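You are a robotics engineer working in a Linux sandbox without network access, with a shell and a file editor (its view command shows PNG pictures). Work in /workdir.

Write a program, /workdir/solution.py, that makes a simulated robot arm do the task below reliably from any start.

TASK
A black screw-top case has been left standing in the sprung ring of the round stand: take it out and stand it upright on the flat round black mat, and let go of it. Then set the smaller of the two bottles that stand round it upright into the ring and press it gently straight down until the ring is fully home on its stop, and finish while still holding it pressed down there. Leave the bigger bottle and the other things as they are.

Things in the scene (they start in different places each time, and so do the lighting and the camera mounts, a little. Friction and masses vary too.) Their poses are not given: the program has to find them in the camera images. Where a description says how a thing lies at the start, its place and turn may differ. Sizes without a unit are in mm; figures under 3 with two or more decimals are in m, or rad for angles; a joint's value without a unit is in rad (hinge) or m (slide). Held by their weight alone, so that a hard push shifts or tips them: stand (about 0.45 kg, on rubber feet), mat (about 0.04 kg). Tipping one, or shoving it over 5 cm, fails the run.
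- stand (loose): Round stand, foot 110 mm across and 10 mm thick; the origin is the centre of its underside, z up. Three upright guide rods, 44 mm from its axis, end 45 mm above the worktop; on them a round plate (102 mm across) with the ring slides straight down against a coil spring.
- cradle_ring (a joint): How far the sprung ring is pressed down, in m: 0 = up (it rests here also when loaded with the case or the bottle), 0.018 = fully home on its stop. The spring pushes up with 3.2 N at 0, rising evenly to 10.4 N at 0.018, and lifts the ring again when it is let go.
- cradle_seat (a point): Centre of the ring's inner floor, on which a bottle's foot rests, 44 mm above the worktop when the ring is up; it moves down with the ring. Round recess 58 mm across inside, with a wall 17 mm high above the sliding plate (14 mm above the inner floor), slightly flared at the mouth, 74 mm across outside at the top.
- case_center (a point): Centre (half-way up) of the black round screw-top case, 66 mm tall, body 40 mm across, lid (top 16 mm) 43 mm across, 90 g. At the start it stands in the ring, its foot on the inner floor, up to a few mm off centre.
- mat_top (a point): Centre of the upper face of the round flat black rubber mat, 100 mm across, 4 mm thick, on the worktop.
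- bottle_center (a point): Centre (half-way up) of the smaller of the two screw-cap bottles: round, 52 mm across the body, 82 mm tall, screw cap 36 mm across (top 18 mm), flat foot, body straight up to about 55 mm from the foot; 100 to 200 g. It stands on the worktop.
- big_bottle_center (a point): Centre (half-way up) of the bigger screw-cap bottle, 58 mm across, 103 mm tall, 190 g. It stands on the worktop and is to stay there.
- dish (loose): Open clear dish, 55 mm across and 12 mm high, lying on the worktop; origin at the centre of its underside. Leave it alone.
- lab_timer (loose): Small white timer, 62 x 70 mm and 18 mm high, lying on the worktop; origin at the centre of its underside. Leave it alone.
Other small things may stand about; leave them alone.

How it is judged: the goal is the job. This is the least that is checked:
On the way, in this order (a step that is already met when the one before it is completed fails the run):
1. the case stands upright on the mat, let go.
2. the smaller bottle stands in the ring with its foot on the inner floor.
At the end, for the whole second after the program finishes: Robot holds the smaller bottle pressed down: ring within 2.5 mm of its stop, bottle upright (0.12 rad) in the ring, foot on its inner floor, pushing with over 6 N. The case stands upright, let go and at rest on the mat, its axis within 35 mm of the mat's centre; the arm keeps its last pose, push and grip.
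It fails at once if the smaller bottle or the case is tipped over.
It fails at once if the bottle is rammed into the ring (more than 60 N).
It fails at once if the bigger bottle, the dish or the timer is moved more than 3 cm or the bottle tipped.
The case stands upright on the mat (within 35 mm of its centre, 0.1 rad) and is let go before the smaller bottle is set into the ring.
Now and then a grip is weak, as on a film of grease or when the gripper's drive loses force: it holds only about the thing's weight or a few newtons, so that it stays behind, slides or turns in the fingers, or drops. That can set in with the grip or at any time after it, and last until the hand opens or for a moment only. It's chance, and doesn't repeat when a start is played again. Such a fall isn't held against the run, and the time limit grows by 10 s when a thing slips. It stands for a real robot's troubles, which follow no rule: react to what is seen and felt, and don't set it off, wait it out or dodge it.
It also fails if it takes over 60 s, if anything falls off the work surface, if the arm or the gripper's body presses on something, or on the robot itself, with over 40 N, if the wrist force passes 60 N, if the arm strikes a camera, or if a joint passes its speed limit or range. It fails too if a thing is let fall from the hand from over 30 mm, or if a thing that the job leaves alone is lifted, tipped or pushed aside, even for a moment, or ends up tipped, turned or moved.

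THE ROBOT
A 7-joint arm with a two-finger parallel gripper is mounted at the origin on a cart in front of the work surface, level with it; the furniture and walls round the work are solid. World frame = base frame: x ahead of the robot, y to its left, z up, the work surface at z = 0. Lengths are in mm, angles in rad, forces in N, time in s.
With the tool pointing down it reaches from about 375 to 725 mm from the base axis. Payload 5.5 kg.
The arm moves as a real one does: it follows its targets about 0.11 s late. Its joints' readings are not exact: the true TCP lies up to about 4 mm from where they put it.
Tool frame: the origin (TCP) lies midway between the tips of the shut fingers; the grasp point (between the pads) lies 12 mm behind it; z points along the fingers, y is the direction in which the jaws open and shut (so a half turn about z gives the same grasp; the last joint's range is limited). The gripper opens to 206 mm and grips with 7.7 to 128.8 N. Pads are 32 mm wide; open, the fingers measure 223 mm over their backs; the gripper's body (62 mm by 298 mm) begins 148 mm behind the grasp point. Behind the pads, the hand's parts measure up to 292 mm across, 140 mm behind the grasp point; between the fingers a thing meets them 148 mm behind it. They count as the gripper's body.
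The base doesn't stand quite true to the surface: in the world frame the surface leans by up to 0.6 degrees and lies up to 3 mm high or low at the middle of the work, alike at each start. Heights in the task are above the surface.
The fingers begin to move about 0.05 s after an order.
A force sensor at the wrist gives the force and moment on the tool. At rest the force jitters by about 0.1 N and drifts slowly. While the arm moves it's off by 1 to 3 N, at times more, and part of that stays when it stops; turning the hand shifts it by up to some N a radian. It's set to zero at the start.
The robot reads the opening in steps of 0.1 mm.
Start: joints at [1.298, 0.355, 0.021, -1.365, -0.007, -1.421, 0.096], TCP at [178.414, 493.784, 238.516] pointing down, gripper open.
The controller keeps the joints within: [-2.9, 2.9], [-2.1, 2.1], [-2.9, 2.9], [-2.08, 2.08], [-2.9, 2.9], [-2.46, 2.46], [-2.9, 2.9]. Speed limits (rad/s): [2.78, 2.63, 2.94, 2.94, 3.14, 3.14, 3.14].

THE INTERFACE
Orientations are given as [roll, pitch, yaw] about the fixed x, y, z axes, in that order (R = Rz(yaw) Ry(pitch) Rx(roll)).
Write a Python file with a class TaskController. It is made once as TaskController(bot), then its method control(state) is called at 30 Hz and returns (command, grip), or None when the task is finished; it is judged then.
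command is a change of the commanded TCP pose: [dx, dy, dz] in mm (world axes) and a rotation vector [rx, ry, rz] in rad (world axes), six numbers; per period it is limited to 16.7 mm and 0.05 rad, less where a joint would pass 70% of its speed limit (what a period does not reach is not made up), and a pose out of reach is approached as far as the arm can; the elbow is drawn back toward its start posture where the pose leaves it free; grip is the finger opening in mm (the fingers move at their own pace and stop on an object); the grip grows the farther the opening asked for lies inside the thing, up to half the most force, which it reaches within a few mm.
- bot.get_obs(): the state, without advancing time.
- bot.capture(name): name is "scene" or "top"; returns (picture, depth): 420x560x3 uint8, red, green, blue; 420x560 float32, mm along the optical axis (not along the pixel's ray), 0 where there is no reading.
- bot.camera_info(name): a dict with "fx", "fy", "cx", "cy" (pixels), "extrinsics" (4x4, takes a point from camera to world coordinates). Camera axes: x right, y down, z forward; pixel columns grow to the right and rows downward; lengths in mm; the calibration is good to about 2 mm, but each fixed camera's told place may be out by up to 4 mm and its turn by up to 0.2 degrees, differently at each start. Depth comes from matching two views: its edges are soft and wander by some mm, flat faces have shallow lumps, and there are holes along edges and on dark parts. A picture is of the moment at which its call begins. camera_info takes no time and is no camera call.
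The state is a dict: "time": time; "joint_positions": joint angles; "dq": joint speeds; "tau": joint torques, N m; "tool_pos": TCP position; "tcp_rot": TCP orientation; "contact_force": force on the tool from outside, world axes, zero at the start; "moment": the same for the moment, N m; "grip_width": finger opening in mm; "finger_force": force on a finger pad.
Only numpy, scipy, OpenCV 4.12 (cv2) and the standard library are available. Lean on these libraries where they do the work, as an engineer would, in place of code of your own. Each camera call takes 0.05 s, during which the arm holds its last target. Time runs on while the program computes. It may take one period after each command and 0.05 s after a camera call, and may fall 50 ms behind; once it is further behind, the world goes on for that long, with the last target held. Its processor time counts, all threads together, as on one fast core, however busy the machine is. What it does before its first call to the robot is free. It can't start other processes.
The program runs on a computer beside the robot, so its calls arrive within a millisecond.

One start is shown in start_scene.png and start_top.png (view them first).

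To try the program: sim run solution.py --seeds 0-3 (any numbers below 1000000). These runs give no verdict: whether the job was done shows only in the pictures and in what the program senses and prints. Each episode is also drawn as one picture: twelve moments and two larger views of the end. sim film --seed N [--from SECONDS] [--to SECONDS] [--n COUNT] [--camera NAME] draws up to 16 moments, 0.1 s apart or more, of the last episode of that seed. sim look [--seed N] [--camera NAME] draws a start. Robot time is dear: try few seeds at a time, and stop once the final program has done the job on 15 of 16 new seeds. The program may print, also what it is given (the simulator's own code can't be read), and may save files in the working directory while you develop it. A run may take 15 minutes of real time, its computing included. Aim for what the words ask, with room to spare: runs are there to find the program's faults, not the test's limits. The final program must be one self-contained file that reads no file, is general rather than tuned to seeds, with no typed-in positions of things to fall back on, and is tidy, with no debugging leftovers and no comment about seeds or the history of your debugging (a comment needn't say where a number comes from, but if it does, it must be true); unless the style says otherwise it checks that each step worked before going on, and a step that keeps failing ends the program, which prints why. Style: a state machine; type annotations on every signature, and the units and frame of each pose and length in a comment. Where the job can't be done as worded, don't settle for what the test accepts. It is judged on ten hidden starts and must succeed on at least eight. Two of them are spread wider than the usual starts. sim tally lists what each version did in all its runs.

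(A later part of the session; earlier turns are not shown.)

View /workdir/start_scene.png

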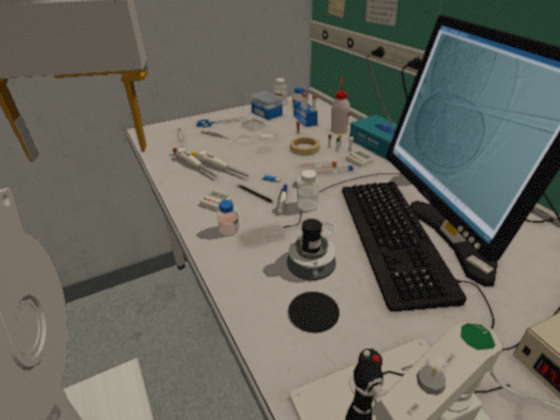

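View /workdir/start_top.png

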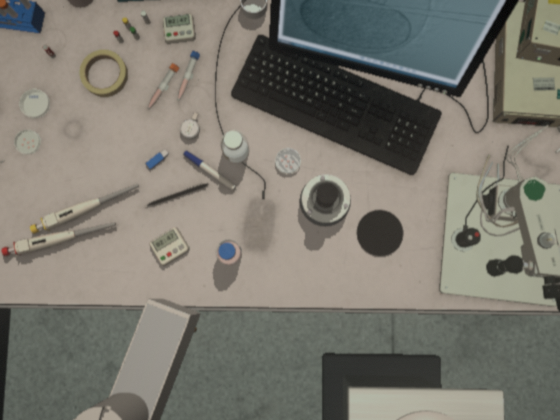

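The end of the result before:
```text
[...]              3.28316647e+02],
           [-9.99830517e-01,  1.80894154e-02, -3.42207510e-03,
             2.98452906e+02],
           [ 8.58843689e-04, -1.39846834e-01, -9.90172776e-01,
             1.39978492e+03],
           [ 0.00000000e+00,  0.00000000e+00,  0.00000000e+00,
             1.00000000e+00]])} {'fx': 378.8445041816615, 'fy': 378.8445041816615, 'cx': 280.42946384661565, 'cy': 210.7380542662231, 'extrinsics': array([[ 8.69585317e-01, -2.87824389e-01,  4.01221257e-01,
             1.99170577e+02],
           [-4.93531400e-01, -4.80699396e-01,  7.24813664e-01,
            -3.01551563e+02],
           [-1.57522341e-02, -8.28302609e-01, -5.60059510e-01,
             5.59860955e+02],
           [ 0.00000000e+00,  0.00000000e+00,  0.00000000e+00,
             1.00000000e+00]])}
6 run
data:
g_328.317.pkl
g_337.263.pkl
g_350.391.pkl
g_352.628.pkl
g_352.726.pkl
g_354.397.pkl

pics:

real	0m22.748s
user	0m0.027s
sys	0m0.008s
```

```bash
cd /workdir; i=0; for k in 350.391 352.628 337.263 352.726 354.397 328.317; do mv data/g_$k.pkl data/s$i.pkl; i=$((i+1)); done
cat > v.py <<'E'
import pickle,numpy as np,cv2
D=[pickle.load(open(f'data/s{i}.pkl','rb')) for i in range(6)]
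for n in('top','scene'):
    ims=[d[n][0][0][...,::-1] for d in D]
    cv2.imwrite(f'pics/all_{n}.png',np.vstack([np.hstack(ims[:3]),np.hstack(ims[3:])]))
def cloud(dep,i):
    v,u=np.mgrid[:420,:560]
    P=np.stack([(u-i['cx'])/i['fx']*dep,(v-i['cy'])/i['fy']*dep,dep],-1)
    E=i['extrinsics'];return P@E[:3,:3].T+E[:3,3]
d=D[0];rows=[]
for n,(a,b,c,e) in(('top',(110,290,180,420)),('scene',(160,340,160,400))):
    r=[d[n][0][0][a:b,c:e,::-1]]
    for k in range(2):
        dep=d[n][k][1];z=cloud(dep,d[n+'_info'])[...,2]
        im=cv2.applyColorMap(np.clip((z+10)*2,0,255).astype(np.uint8),cv2.COLORMAP_TURBO);im[dep==0]=0
        r.append(im[a:b,c:e])
    rows.append(np.hstack(r))
cv2.imwrite('pics/d.png',cv2.resize(np.vstack(rows),None,fx=2.7,fy=2.7,interpolation=cv2.INTER_NEAREST))
E
python3 v.py
```

View /workdir/pics/all_top.png

View /workdir/pics/all_scene.png

View /workdir/pics/d.png

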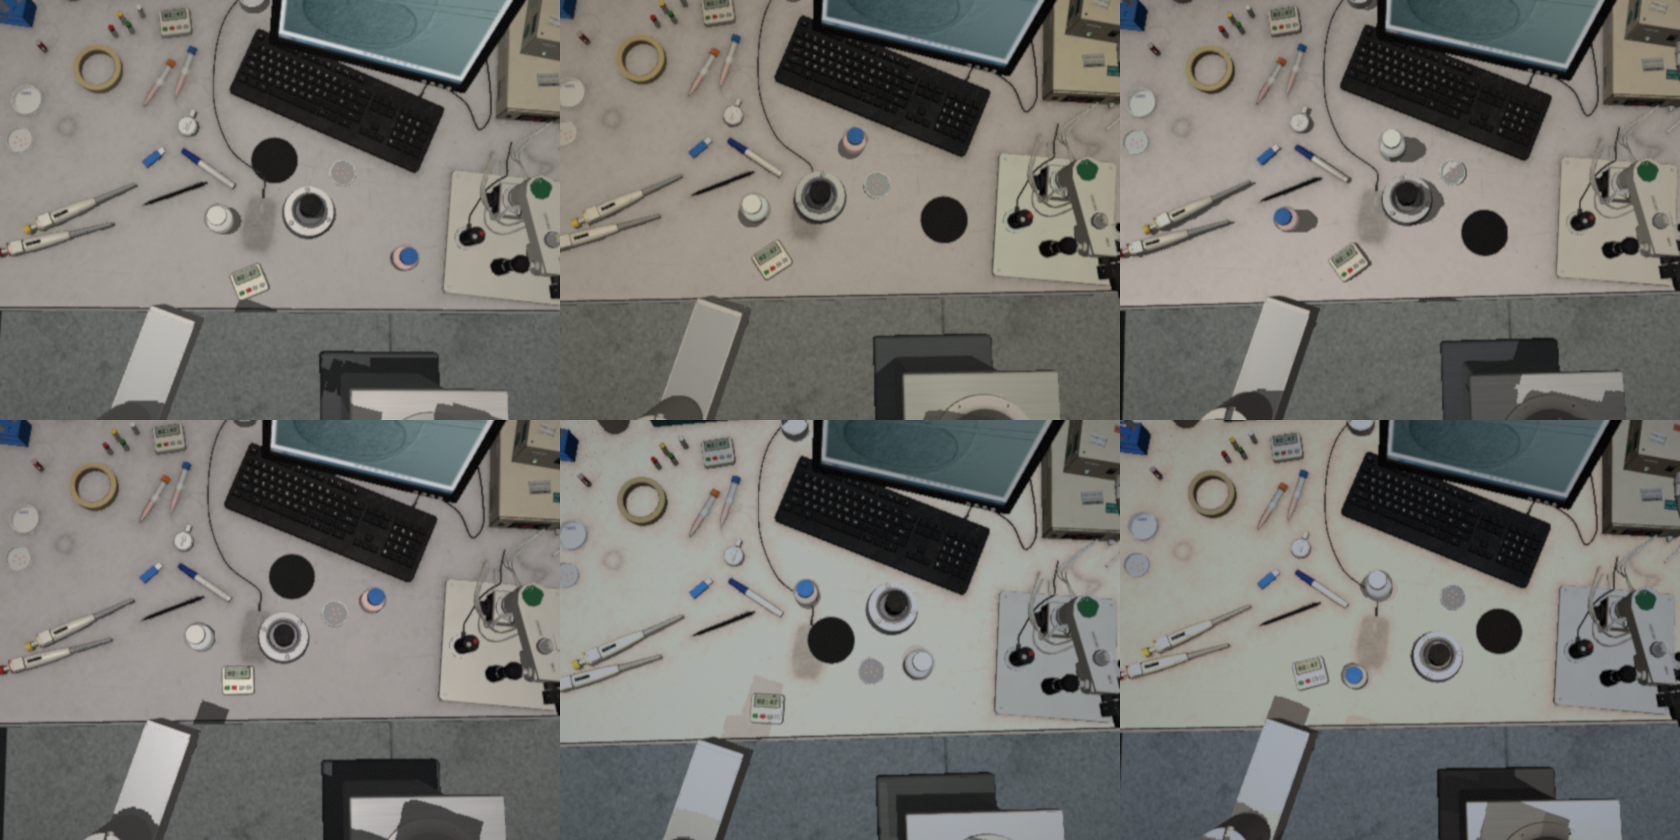

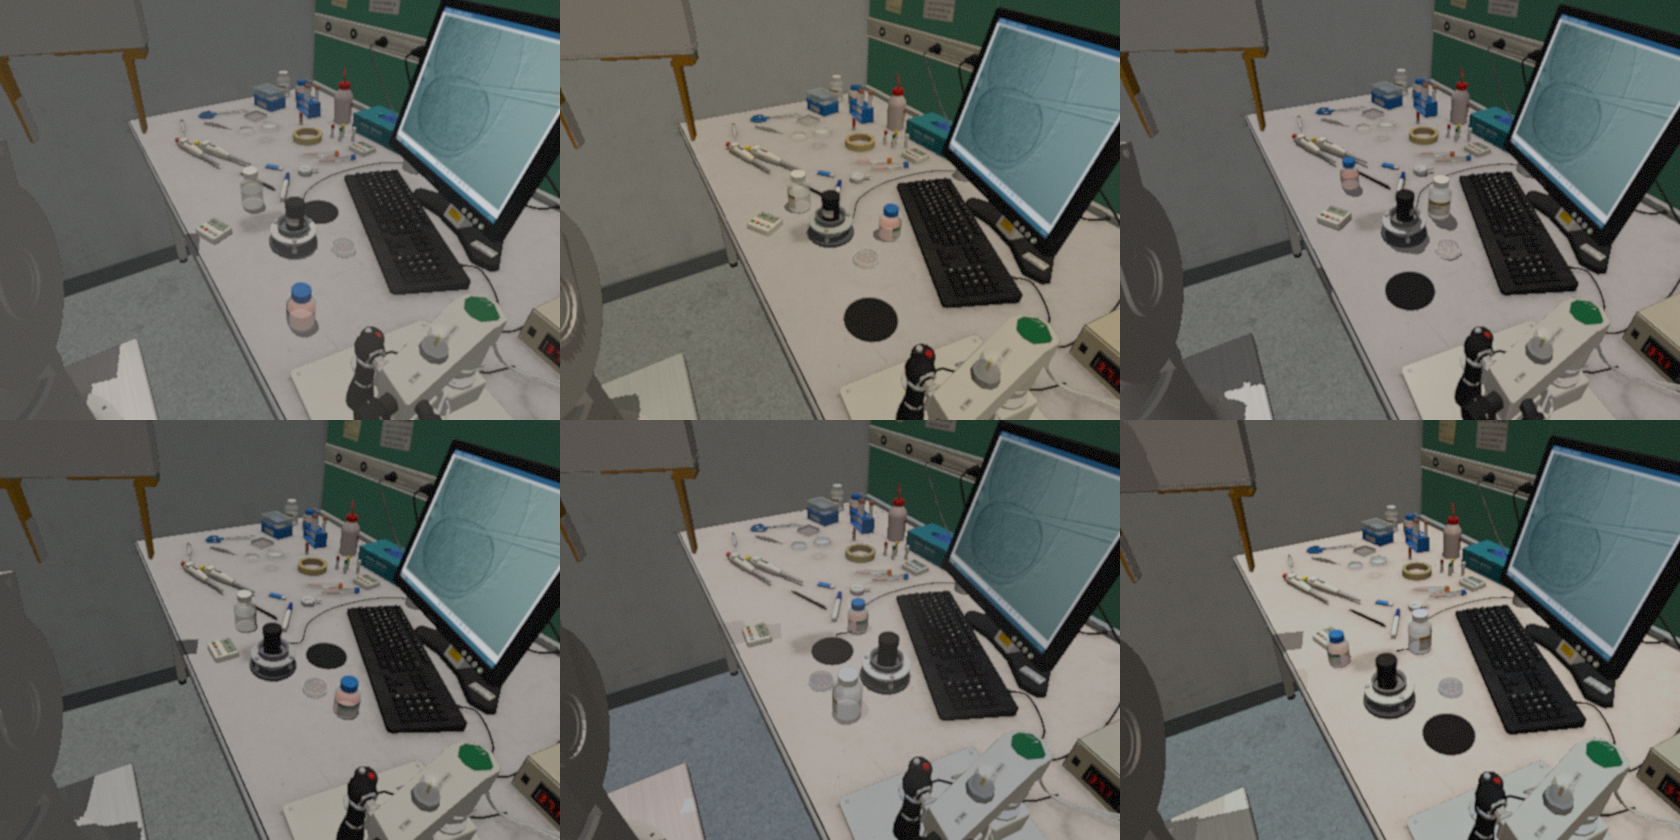

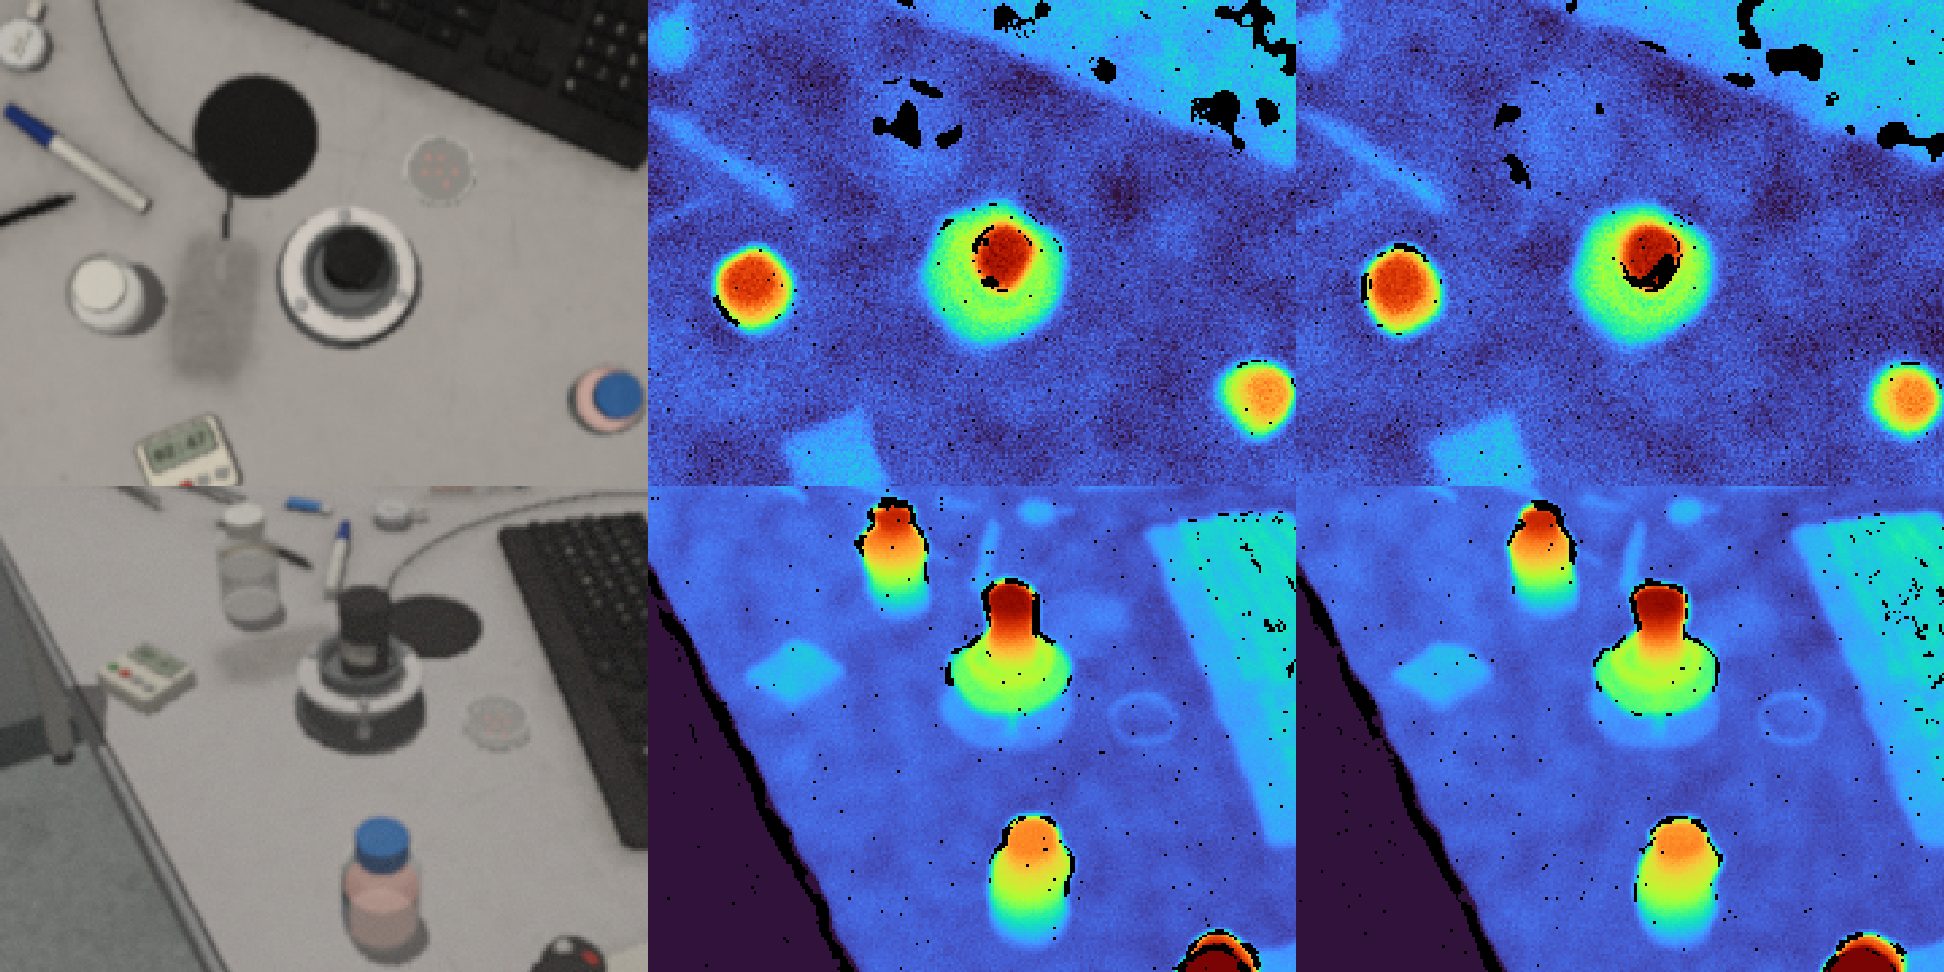

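```bash
cd /workdir; cat > v2.py <<'E'
import pickle,numpy as np,cv2
D=[pickle.load(open(f'data/s{i}.pkl','rb')) for i in range(6)]
def cloud(dep,i):
    v,u=np.mgrid[:420,:560]
    P=np.stack([(u-i['cx'])/i['fx']*dep,(v-i['cy'])/i['fy']*dep,dep],-1)
    E=i['extrinsics'];return P@E[:3,:3].T+E[:3,3]
d=D[0];out=[]
for n in('top','scene'):
    H=np.full((250,300),-100.)
    for k in range(4):
        dep=d[n][k][1];P=cloud(dep,d[n+'_info'])[dep>0]
        r=((1000-P[:,0])/4).astype(int);c=((800-P[:,1])/4).astype(int);m=(r>=0)&(r<250)&(c>=0)&(c<300)
        np.maximum.at(H,(r[m],c[m]),P[m,2])
    im=cv2.applyColorMap(np.clip(H/2+5,0,255).astype(np.uint8),cv2.COLORMAP_TURBO);im[H<=-100]=0
    im=cv2.resize(im,None,fx=3,fy=3,interpolation=0)
    for x in range(0,1000,100):
        cv2.line(im,(0,int((1000-x)*.75)),(900,int((1000-x)*.75)),(128,128,128));cv2.putText(im,str(x),(0,int((1000-x)*.75)),0,.4,(255,255,255))
    for y in range(-400,800,100):
        cv2.line(im,(int((800-y)*.75),0),(int((800-y)*.75),750),(128,128,128));cv2.putText(im,str(y),(int((800-y)*.75),740),0,.4,(255,255,255))
    out.append(im)
    np.set_printoptions(linewidth=250)
    print(n,'cols y=',list(range(560,-400,-40)))
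    for r in range(30,180,10): print(1000-r*4,H[r:r+10,60:].reshape(10,-1,10).max((0,2)).astype(int))
cv2.imwrite('pics/h.png',np.hstack(out))
E
python3 v2.py; sim look --seed 0 --camera side; sim look --seed 0; ls pics
```

View /workdir/pics/h.png

```text
top cols y= [560, 520, 480, 440, 400, 360, 320, 280, 240, 200, 160, 120, 80, 40, 0, -40, -80, -120, -160, -200, -240, -280, -320, -360]
880 [  18   22    8    7   35  240  273  286  302  316  317 -100 -100 -100 -100 -100  297  273  176  174 -100 -100 -100 -100]
840 [  22   23   10   22   33   34  191  230  268  316  332  346  364  380  393  405  368   76  171  173  138 -100 -100 -100]
800 [  18   17   12   24   28   32   33   34   36  157  205  232  288  350  383  413  178   77   86   86   81 -100 -100 -100]
760 [   9   18   11   11   20   22   30   30   32   31   37   37  151  173  217  240    9   82   85   82   81 -100 -100 -100]
720 [  20   28   12    9   11   10   21   24   29   29   34   32   31   34   33    6    9   75   77   80   80   29 -100 -100]
680 [   9   15    9   11    7   14   15   10   10   23   27   32   32   33   25    8   12   10   24   19   12   12 -100 -100]
640 [   9   20   24   15    8   17   18   12   13   10   10   26   23   29   12   15   13   12   66   35   29    7 -100 -100]
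600 [  12   13   21   26   10   14   20   45   42   11   10   14    9   13    9   20   26  173  190  158   62   13 -100 -100]
560 [  15   13   72   89   12   10   53  117  114   39   10   13    9   13    8   25   56  202  202  175   99 -100 -100 -100]
520 [  12   13  105  109   19    9   58  119  113   39   10    7    8   10   12   48   73  201  203  186   95 -100 -100 -100]
480 [  12   12   83   93   10    9   43   54   52   10    8    9   71   50   20   98   99  201  234  188 -100 -100 -100 -100]
440 [  11   15   14   11   21   20   10   10   11    9    8   14   90   80   22   30  184  189  230 -100 -100 -100 -100 -100]
400 [  10   13   11   21   28   27   10   10    8   13   11    7   66   43   22   26  183  187  197  175   23 -100 -100 -100]
360 [  51  477  522   12   25   25   12   11   14   11   11    9   12   13   18   22   24   24  191  171   72 -100 -100 -100]
320 [ 329  520  524  524    1    1    6    5    8    6    5    3    8   13    9    6    8    2    4    8    5  -24 -100 -100]
scene cols y= [560, 520, 480, 440, 400, 360, 320, 280, 240, 200, 160, 120, 80, 40, 0, -40, -80, -120, -160, -200, -240, -280, -320, -360]
880 [  16   19    5   14  106  288  376  443  453  451  454  453  453  451  255    2    2   14 -100 -100 -100 -100 -100 -100]
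840 [  20   19    6   17   32  152  196  252  305  346  388  443  453  453  417  282    3   37 -100 -100 -100 -100 -100 -100]
800 [  19   18    6   18   30   30   31   31  145  158  216  262  303  350  380  360    4   69   78 -100 -100 -100 -100 -100]
760 [  11   13    8    9   21   27   29   30   30   32   32   34  154  184  227  274   34   78   81 -100 -100 -100 -100 -100]
720 [  18   22   12    9    4    6   20   21   27   31   32   32   32   34   34   42   60   75   80   76   21 -100 -100 -100]
680 [  16   21    7    9    7   11   12    7   21   23   26   28   29   32   30   65  101   88   43   20    4 -100 -100 -100]
640 [  14   17   21   16   29   26   13   11   11   14   11   21   26   28   21   70  122  143  145    5    5 -100 -100 -100]
600 [  29   19   20   20   46   49   67   43   35   12   11    6    6   19    6   40  139  185  187   47   16 -100 -100 -100]
560 [  61   82   88   71   31   64   99  116  115   43    6    7    6    6   15   25  132  197  197   64 -100 -100 -100 -100]
520 [  49   83  103  108   76   19   97  116  116   47    6    6    5    6   41   77  105  196  198  192 -100 -100 -100 -100]
480 [  10   14   82  105   75    8   41   59   58    7   22   58   68   48   38  105  135  199  236  199 -100 -100 -100 -100]
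440 [  10   11   11   11   17   18    9    8    9    7   15   63   86   87   18  106  174  189  236  198 -100 -100 -100 -100]
400 [   8    9    8   19   25   23    9    7    7    8    7   14   80   66   19   21  168  189  199  198 -100 -100 -100 -100]
360 [ 472  475  481   15   23   25    9   11    8    8    6    8    6    7   20   21   20   20  190  191 -100 -100 -100 -100]
320 [ 371  391  481  486   10    7    7    8    7    6    7    7    7    6    7    6    5 -100 -100 -100 -100 -100 -100 -100]
picture: /workdir/pics/look_2.png
all_scene.png
all_top.png
d.png
h.png
look_2.png
refused: cameras: scene, top
```

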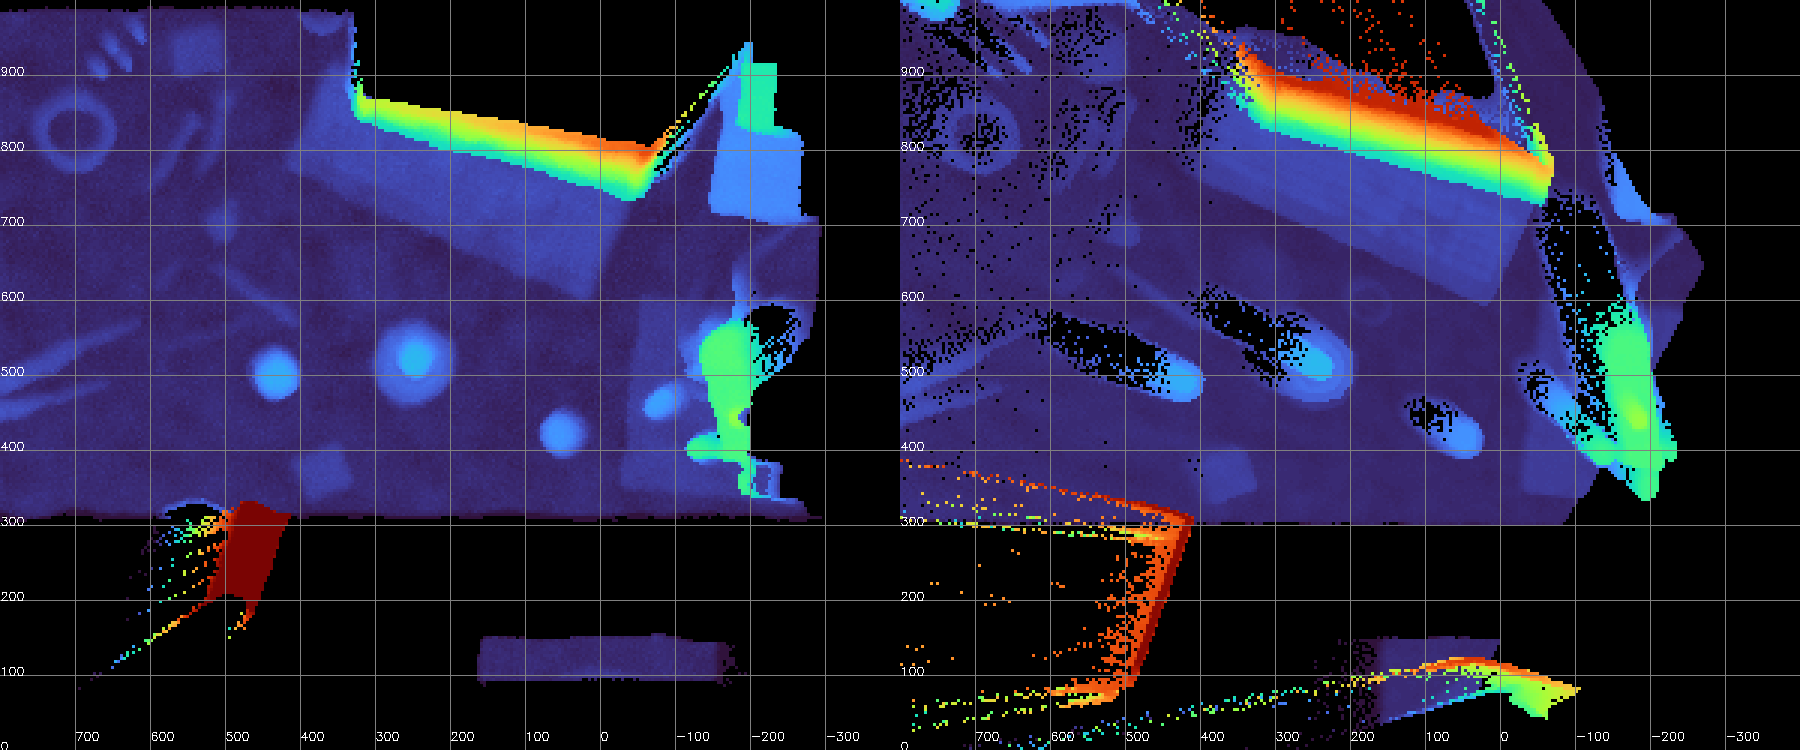

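```bash
cd /workdir; cat > p1.py <<'E'
import pickle,numpy as np,cv2,time
from scipy import ndimage,optimize
np.set_printoptions(precision=1,suppress=True,linewidth=200)
def cloud(dep,i):
    v,u=np.mgrid[:420,:560]
    P=np.stack([(u-i['cx'])/i['fx']*dep,(v-i['cy'])/i['fy']*dep,dep],-1)
    E=i['extrinsics'];return P@E[:3,:3].T+E[:3,3]
def proj(P,i):
    E=i['extrinsics'];Q=(P-E[:3,3])@E[:3,:3]
    return np.stack([Q[...,0]/Q[...,2]*i['fx']+i['cx'],Q[...,1]/Q[...,2]*i['fy']+i['cy']],-1)
def plane(P):
    r=np.hypot(P[:,0],P[:,1]);Q=P[(abs(P[:,2])<15)&(r>375)&(r<800)]
    A=np.c_[Q[:,:2],np.ones(len(Q))];m=np.ones(len(Q),bool)
    for t in(8,5,4,4,4):
        c=np.linalg.lstsq(A[m],Q[m,2],rcond=None)[0];m=abs(A@c-Q[:,2])<t
    return c
def circ(im,i,c,r,R=8):
    a=np.linspace(0,2*np.pi,72,endpoint=False);n=np.c_[np.cos(a),np.sin(a),0*a]
    for st,k in((1,R),(.2,6)):
        g=np.mgrid[-k:k+1,-k:k+1].reshape(2,-1).T*st;C=c+np.c_[g,0*g[:,0]]
        s=[cv2.remap(im,proj(C[:,None]+n*(r+e),i).astype('f4'),None,cv2.INTER_CUBIC) for e in(-1.5,1.5)]
        c=C[np.sqrt(np.linalg.norm(s[0]-s[1],axis=-1)).mean(1).argmax()]
    return c
if __name__=='__main__':
  D=[pickle.load(open(f'data/s{i}.pkl','rb')) for i in range(6)]
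  px=[((310,207),(408,256),(216,216)),((259,191),(295,136),(191,204)),((286,193),(163,216),(271,140)),((284,213),(376,177),(196,214)),((336,183),(246,168),(361,241)),((318,233),(233,255),(256,160))]
  plots=np.zeros((2,3,650,400,3),np.uint8)
  for d,p in zip(D,px):
    C={n:np.vstack([cloud(f[1],d[n+'_info'])[f[1]>0] for f in d[n]]) for n in('top','scene')}
    pl={n:plane(C[n]) for n in C};print([(np.round(c[:2]*1000,1),round(c@[520,250,1],1)) for c in pl.values()])
    im={n:np.mean([f[0] for f in d[n]],0).astype('f4') for n in C}
    i=d['top_info'];E=i['extrinsics']
    for j,((u,v),h,r) in enumerate(zip(p,(110,82,103),(21.5,18,19))):
        ray=E[:3,:3]@[(u-i['cx'])/i['fx'],(v-i['cy'])/i['fy'],1];c=E[:3,3]+ray*(h-E[2,3])/ray[2]
        if j==0:h,r=41,51
        o=[]
        for k,n in enumerate(C):
            c=c.copy();z0=pl[n]@[*c[:2],1];c[2]=h+z0;c=circ(im[n],d[n+'_info'],c,r,10);o.append(c)
            Q=C[n]-[*c[:2],z0];rr=np.hypot(Q[:,0],Q[:,1]);m=(rr<79)&(Q[:,2]>-5)&(Q[:,2]<124)
            plots[k,j,(624-Q[m,2]*5).astype(int),(rr[m]*5).astype(int)]=255
        print(j,o[0],o[1]-o[0])
  plots[:,:,24::50,:,1]=120;plots[:,:,:,::50,1]=120
  cv2.imwrite('pics/prof.png',np.vstack([np.hstack(p) for p in plots]))
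  for n in('top','scene'):
    z=np.array([cloud(f[1],d[n+'_info'])[...,2] for f in d[n]]);z=z[:,255:290,60:150] if n=='top' else z[:,300:345,262:298]
    z[z>100]=np.nan;print(n,np.nanstd(z[0]),np.nanstd(z[0]-z[1])/2**.5,np.nanstd(z.mean(0)))
E
python3 p1.py
```

View /workdir/pics/prof.png

```text
[(array([-1.6,  1.2]), np.float64(0.5)), (array([-4.8,  4.8]), np.float64(3.4))]
0 [513.6 247.9  41.5] [-4.2 -4.   2.9]
1 [420.   54.2  82.4] [-4.8 -5.8  2.5]
2 [494.7 430.9 103.8] [-3.  -6.   3.7]
[(array([-3.6,  2.3]), np.float64(-2.7)), (array([-1. ,  3.9]), np.float64(-2.6))]
0 [514.  327.8  38.5] [ 2.2 -7.6  0.3]
1 [627.9 254.1  78.9] [ 3.6 -8.   0.4]
2 [491.5 457.9 100.8] [ 5.6 -5.4  0.4]
[(array([-3.7, -0.6]), np.float64(0.9)), (array([-0.8,  4.9]), np.float64(-2.8))]
0 [522.  279.3  41.8] [-4.6 -3.  -3.5]
1 [487.  530.8  82.8] [-5.4  1.6 -2.2]
2 [637.9 307.8 103.4] [-6.8  0.4 -3. ]
[(array([-0.2, -4.6]), np.float64(-6.7)), (array([ 0.3, -1. ]), np.float64(-2.5))]
0 [483.4 289.1  34.1] [0.  1.  4.4]
1 [557.8 100.9  76. ] [-2.6  0.6  3.7]
2 [484.8 465.1  95.3] [-1.8 -1.4  5. ]
[(array([-3.9, -2.1]), np.float64(-7.4)), (array([-2.9,  1.6]), np.float64(1.4))]
0 [558.2 179.   33.6] [ 7.8 -9.   8.6]
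1 [601.8 352.4  74.1] [-2.2 -6.8  9.3]
2 [446.9 128.9  96.2] [ 2.  -6.6  8.3]
[(array([-7.7, -2.6]), np.float64(-4.5)), (array([-3.1, -0.3]), np.float64(-2.8))]
0 [451.7 214.2  37.2] [ 3.2 -2.   1.2]
1 [411.3 385.8  78. ] [ 1.2 -0.4  1.4]
2 [599.3 335.3  97.7] [4.8 0.8 2.2]
top 3.390296604711364 3.192787749736409 2.211346377612384
scene 1.285217712414957 1.1514891705899444 0.8579439090661011
```

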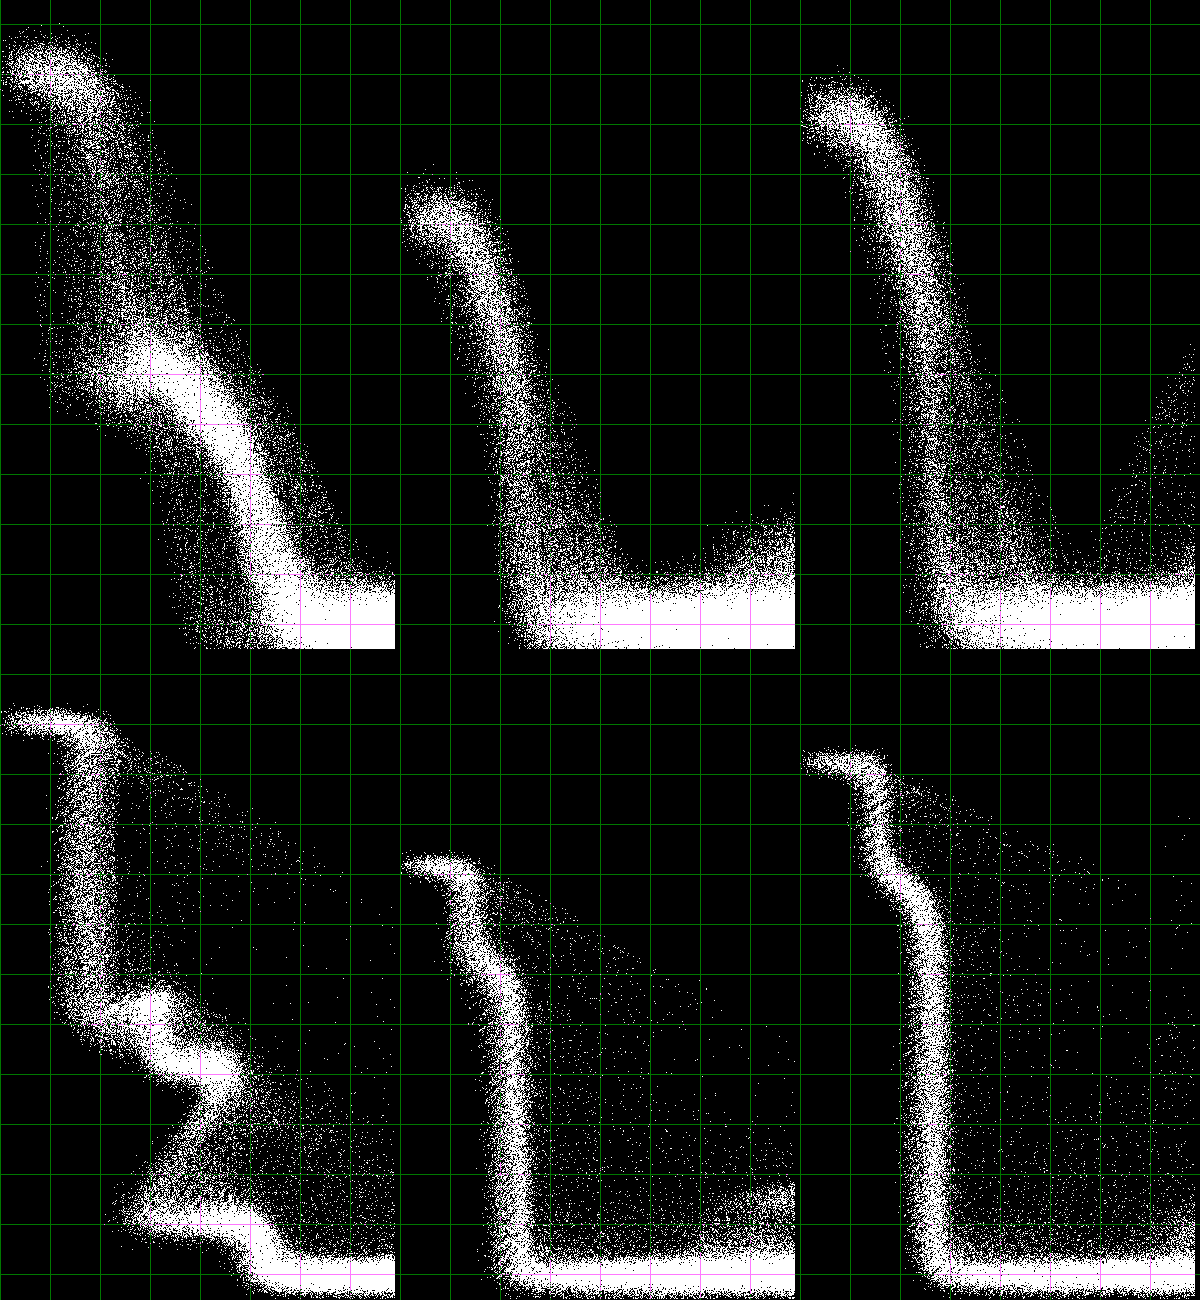

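```bash
cd /workdir; cat > probe.py <<'E'
import numpy as np, pickle
class TaskController:
    def __init__(s,bot):
        s.bot=bot;st=bot.get_obs();s.p=st['tool_pos'].copy();s.yaw=st['tcp_rot'][2];s.g=80;s.log=[];s.shots={};s.gen=s.run();s.tag=''
    def move(s,p,yaw=None,v=200):
        p0=s.p.copy();y0=s.yaw;p=np.array(p,float);yaw=y0 if yaw is None else yaw
        n=int(30*max(.5,1.6*np.linalg.norm(p-p0)/v,1.6*abs(yaw-y0)))
        for k in range(1,n+1):
            f=.5-.5*np.cos(np.pi*k/n);q=p0+(p-p0)*f;y=y0+(yaw-y0)*f
            c=[*(q-s.p),0,0,y-s.yaw];s.p=q;s.yaw=y;yield c
        yield from s.wait(.4)
    def wait(s,t):
        for _ in range(int(t*30)):yield [0]*6
    def shot(s,n):
        st=s.bot.get_obs();s.tag=n
        s.shots[n]=dict(state=st,scene=[s.bot.capture('scene') for _ in range(6)],top=[s.bot.capture('top')])
        print(n,round(st['time'],1),np.round(st['tool_pos']-s.p,2),np.round(st['tcp_rot'],3),np.round(st['contact_force'],2),np.round(st['moment'],3),st['grip_width'],st['finger_force'])
    def run(s):
        s.shot('start')
        yield from s.move([513,246,150],1.06);s.shot('hover')
        yield from s.move([513,246,150],0.3);s.shot('hover2')
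        yield from s.move([513,246,150],-.5);s.shot('hover3')
        yield from s.move([513,246,150],1.06)
        yield from s.move([513,246,70],v=100);s.shot('down')
        for g in range(80,30,-2):
            s.g=g;yield [0]*6
        yield from s.wait(.5);s.shot('grip')
        yield from s.move([513,246,100],v=60);s.shot('lift')
        yield from s.move([622,322,100]);s.shot('over')
        yield from s.move([622,322,42],v=100);s.shot('low')
        f0=s.st['contact_force'][2]
        while s.st['contact_force'][2]-f0<3 and s.p[2]>20:
            s.p[2]-=.3;yield [0,0,-.3,0,0,0]
        yield from s.wait(.5);s.shot('placed')
        s.g=85;yield from s.wait(.8);s.shot('open')
        yield from s.move([622,322,150]);yield from s.move([418,52,150]);s.shot('hoverb')
        yield from s.move([418,52,34],v=100);s.shot('downb')
        for g in range(85,40,-2):
            s.g=g;yield [0]*6
        yield from s.wait(.5);s.shot('gripb')
        yield from s.move([418,52,105],v=100);s.shot('liftb')
        yield from s.move([511.6,245.7,105]);s.shot('overb')
        f0=s.st['contact_force'][2]
        while s.st['contact_force'][2]-f0<16 and s.p[2]>50:
            s.p[2]-=.3;yield [0,0,-.3,0,0,0]
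        yield from s.wait(1);s.shot('press')
    def control(s,st):
        s.st=st;s.log.append((s.tag,s.p.copy(),s.g,st))
        c=next(s.gen,None)
        if c is None:
            pickle.dump(dict(log=s.log,shots=s.shots,info={n:s.bot.camera_info(n) for n in('top','scene')}),open('/workdir/data/probe.pkl','wb'));return None
        return c,s.g
E
sim run probe.py --seeds 0
```

```text
seed 0: stopped at 43.45 s: the program stopped with an error, or used up its computing time (43.45 s)
  peaks (forces smoothed over 0.04 s; joint_speed as a share of its limit): {'wrist_N': 29.31, 'joint_speed': 0.29}
  printed:
    Traceback (most recent call last):
      File "/workdir/probe.py", line 51, in control
        pickle.dump(dict(log=s.log,shots=s.shots,info={n:s.bot.camera_info(n) for n in('top','scene')}),open('/workdir/data/probe.pkl','wb'));return None
        ~~~~~~~~~~~^^^^^^^^^^^^^^^^^^^^^^^^^^^^^^^^^^^^^^^^^^^^^^^^^^^^^^^^^^^^^^^^^^^^^^^^^^^^^^^^^^^^^^^^^^^^^^^^^^^^^^^^^^^^^^^^^^^^^^^^^^
    OSError: [Errno 27] File too large
    start 0.0 [0. 0. 0.] [-3.142e+00  1.000e-03  1.224e+00] [0. 0. 0.] [-0.002 -0.001 -0.002] 205.547 0.0
    hover 4.2 [ 1.13  1.55 -0.14] [ 3.141 -0.     1.062] [ 0.    0.03 -0.06] [ 0.015  0.006 -0.003] 80.036 0.0
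    hover2 6.1 [-0.27  3.65  0.69] [-3.138e+00 -2.000e-03  3.020e-01] [0.87 0.05 0.06] [ 0.039 -0.    -0.001] 80.036 0.0
    hover3 8.1 [-0.68  1.93 -0.74] [ 3.139e+00  2.000e-03 -4.980e-01] [ 1.02 -1.24  0.14] [ 0.005 -0.062 -0.017] 80.036 0.0
    down 13.0 [-0.97 -0.31  0.03] [-3.141e+00  1.000e-03  1.060e+00] [ 0.38 -0.24  0.19] [ 0.022 -0.01  -0.   ] 80.036 0.0
    grip 14.7 [0.71 0.72 0.4 ] [ 3.141e+00 -1.000e-03  1.060e+00] [-0.12 -0.03 -0.45] [-0.02   0.036 -0.002] 41.195 68.14762655412778
    lift 16.2 [0.11 0.34 0.82] [ 3.141 -0.     1.06 ] [ 0.16  0.15 -1.15] [ 0.012 -0.001 -0.006] 41.195 68.16106041194871
    over 18.0 [-0.46  0.27 -0.96] [-3.14e+00  2.00e-03  1.06e+00] [-0.12  0.07 -1.04] [ 0.004  0.003 -0.008] 41.195 68.16109784413129
    low 19.7 [-0.02  0.24  0.04] [-3.141e+00  1.000e-03  1.060e+00] [ 0.11  0.08 -0.91] [ 0.012  0.001 -0.007] 41.195 68.16032672999427
    placed 22.1 [0.22 0.4  1.2 ] [ 3.141 -0.     1.06 ] [-3.53 -0.76 16.47] [-0.225  1.072 -0.019] 41.195 67.79185601044446
    open 23.2 [0.07 0.4  0.24] [-3.141  0.     1.06 ] [0.19 0.08 0.07] [ 0.011 -0.007 -0.003] 84.95800000000001 0.0
    hoverb 28.0 [0.31 0.37 0.46] [ 3.142 -0.     1.06 ] [ 0.26  0.33 -0.09] [ 0.026 -0.008  0.001] 84.95800000000001 0.0
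    downb 30.6 [-0.02 -0.14  0.5 ] [-3.142 -0.     1.059] [ 0.33 -0.08  0.29] [ 0.014 -0.008 -0.003] 84.95800000000001 0.0
    gripb 32.2 [0.41 0.41 0.4 ] [ 3.141 -0.     1.06 ] [ 0.31  0.03 -1.46] [ 0.019 -0.004 -0.007] 49.861999999999995 64.30550483171828
    liftb 34.1 [0.35 0.33 0.57] [ 3.141 -0.     1.06 ] [ 0.22  0.03 -1.67] [ 0.015 -0.001  0.001] 49.861999999999995 64.30586048634723
    overb 36.5 [0.12 0.33 0.27] [-3.142  0.     1.06 ] [ 0.31  0.06 -1.62] [ 0.017 -0.013 -0.001] 49.861999999999995 64.30555815109983
    press 43.1 [0.27 0.46 1.37] [ 3.141 -0.     1.06 ] [-4.36 -0.46 27.55] [-0.118  1.422  0.   ] 49.861999999999995 64.56634546571877
seed 0 drawn, picture: /workdir/pics/film_7_0.png
1 run
```

View /workdir/pics/film_7_0.png

```bash
cd /workdir; ls -la data; cat > rec.py <<'E'
import pickle,numpy as np
u=pickle._Unpickler(open('data/probe.pkl','rb'))
try:u.load()
except Exception as e:print(repr(e))
for s in u.metastack+[u.stack]:print([ (x if isinstance(x,str) else type(x).__name__) for x in s])
ms=u.metastack
log=ms[1][1];sh=ms[2];shots={sh[i]:sh[i+1] for i in range(0,len(sh)-1,2) if sh[i+1]}
pickle.dump(dict(log=log,shots=shots),open('data/probe2.pkl','wb'));print(shots.keys())
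E
python3 rec.py
```

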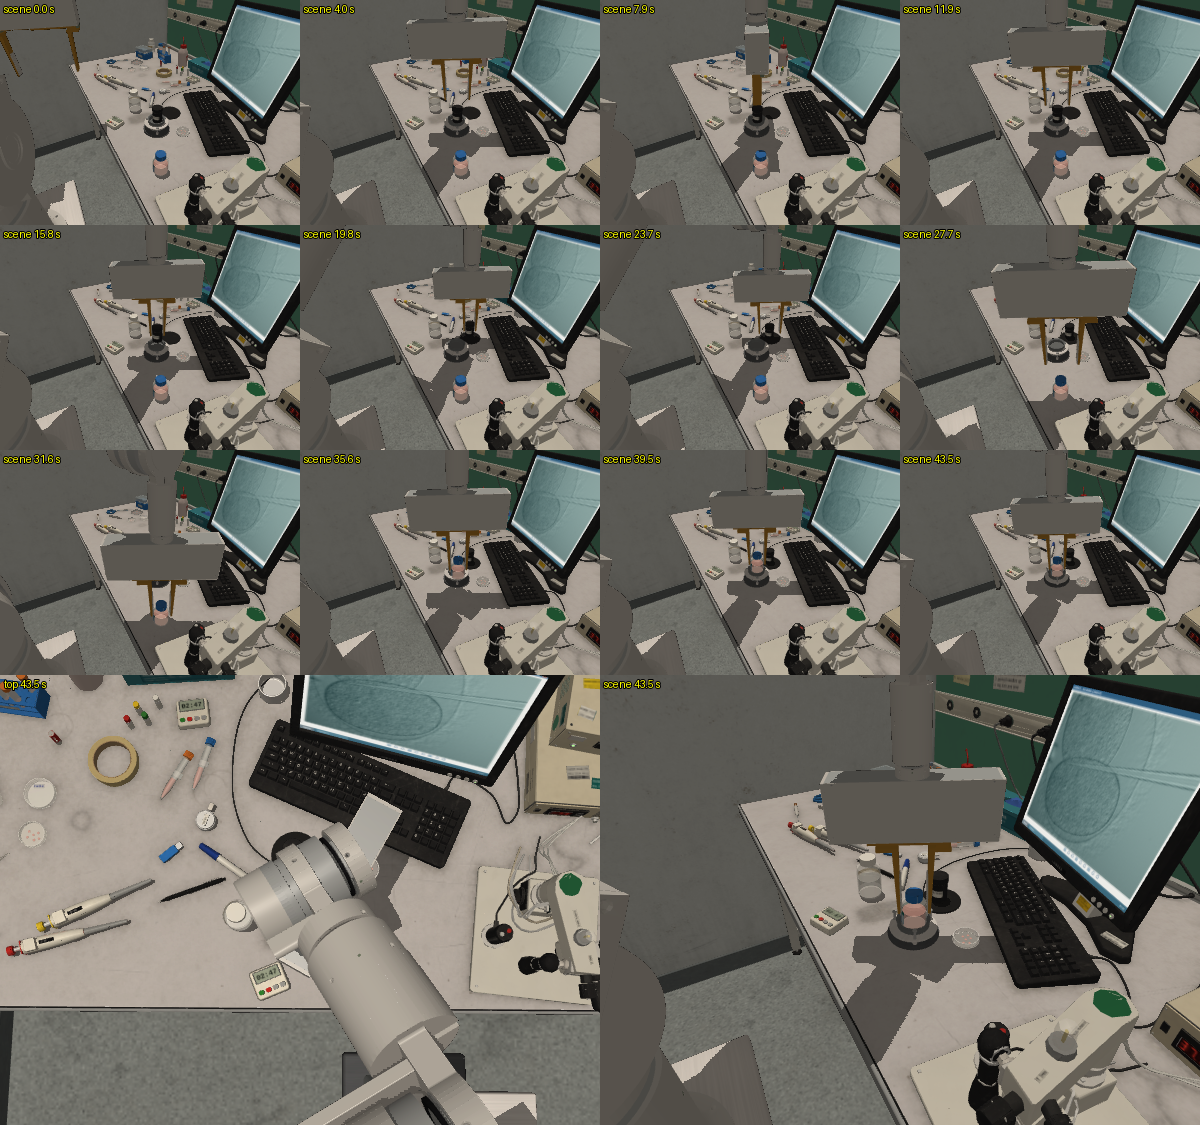

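```text
total 142752
drwxr-xr-x 2 agent agent     4096 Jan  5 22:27 .
drwxr-xr-x 4 agent agent     4096 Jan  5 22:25 ..
-rw-r--r-- 1 agent agent 67108864 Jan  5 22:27 probe.pkl
-rw-r--r-- 1 agent agent 13173272 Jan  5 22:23 s0.pkl
-rw-r--r-- 1 agent agent 13173272 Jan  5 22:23 s1.pkl
-rw-r--r-- 1 agent agent 13173272 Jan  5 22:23 s2.pkl
-rw-r--r-- 1 agent agent 13173272 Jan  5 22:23 s3.pkl
-rw-r--r-- 1 agent agent 13173272 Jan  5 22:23 s4.pkl
-rw-r--r-- 1 agent agent 13173272 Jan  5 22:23 s5.pkl
EOFError()
['dict']
['log', 'list', 'shots', 'dict']
['start', 'dict', 'hover', 'dict', 'hover2', 'dict', 'hover3', 'dict', 'down', 'dict', 'grip', 'dict']
['state', 'dict', 'scene', 'list']
['tuple', 'tuple', 'tuple', 'tuple', 'tuple', 'ndarray']
['int', 'tuple', 'UInt8DType', 'bool', 'bytes']
dict_keys(['start', 'hover', 'hover2', 'hover3', 'down'])
```

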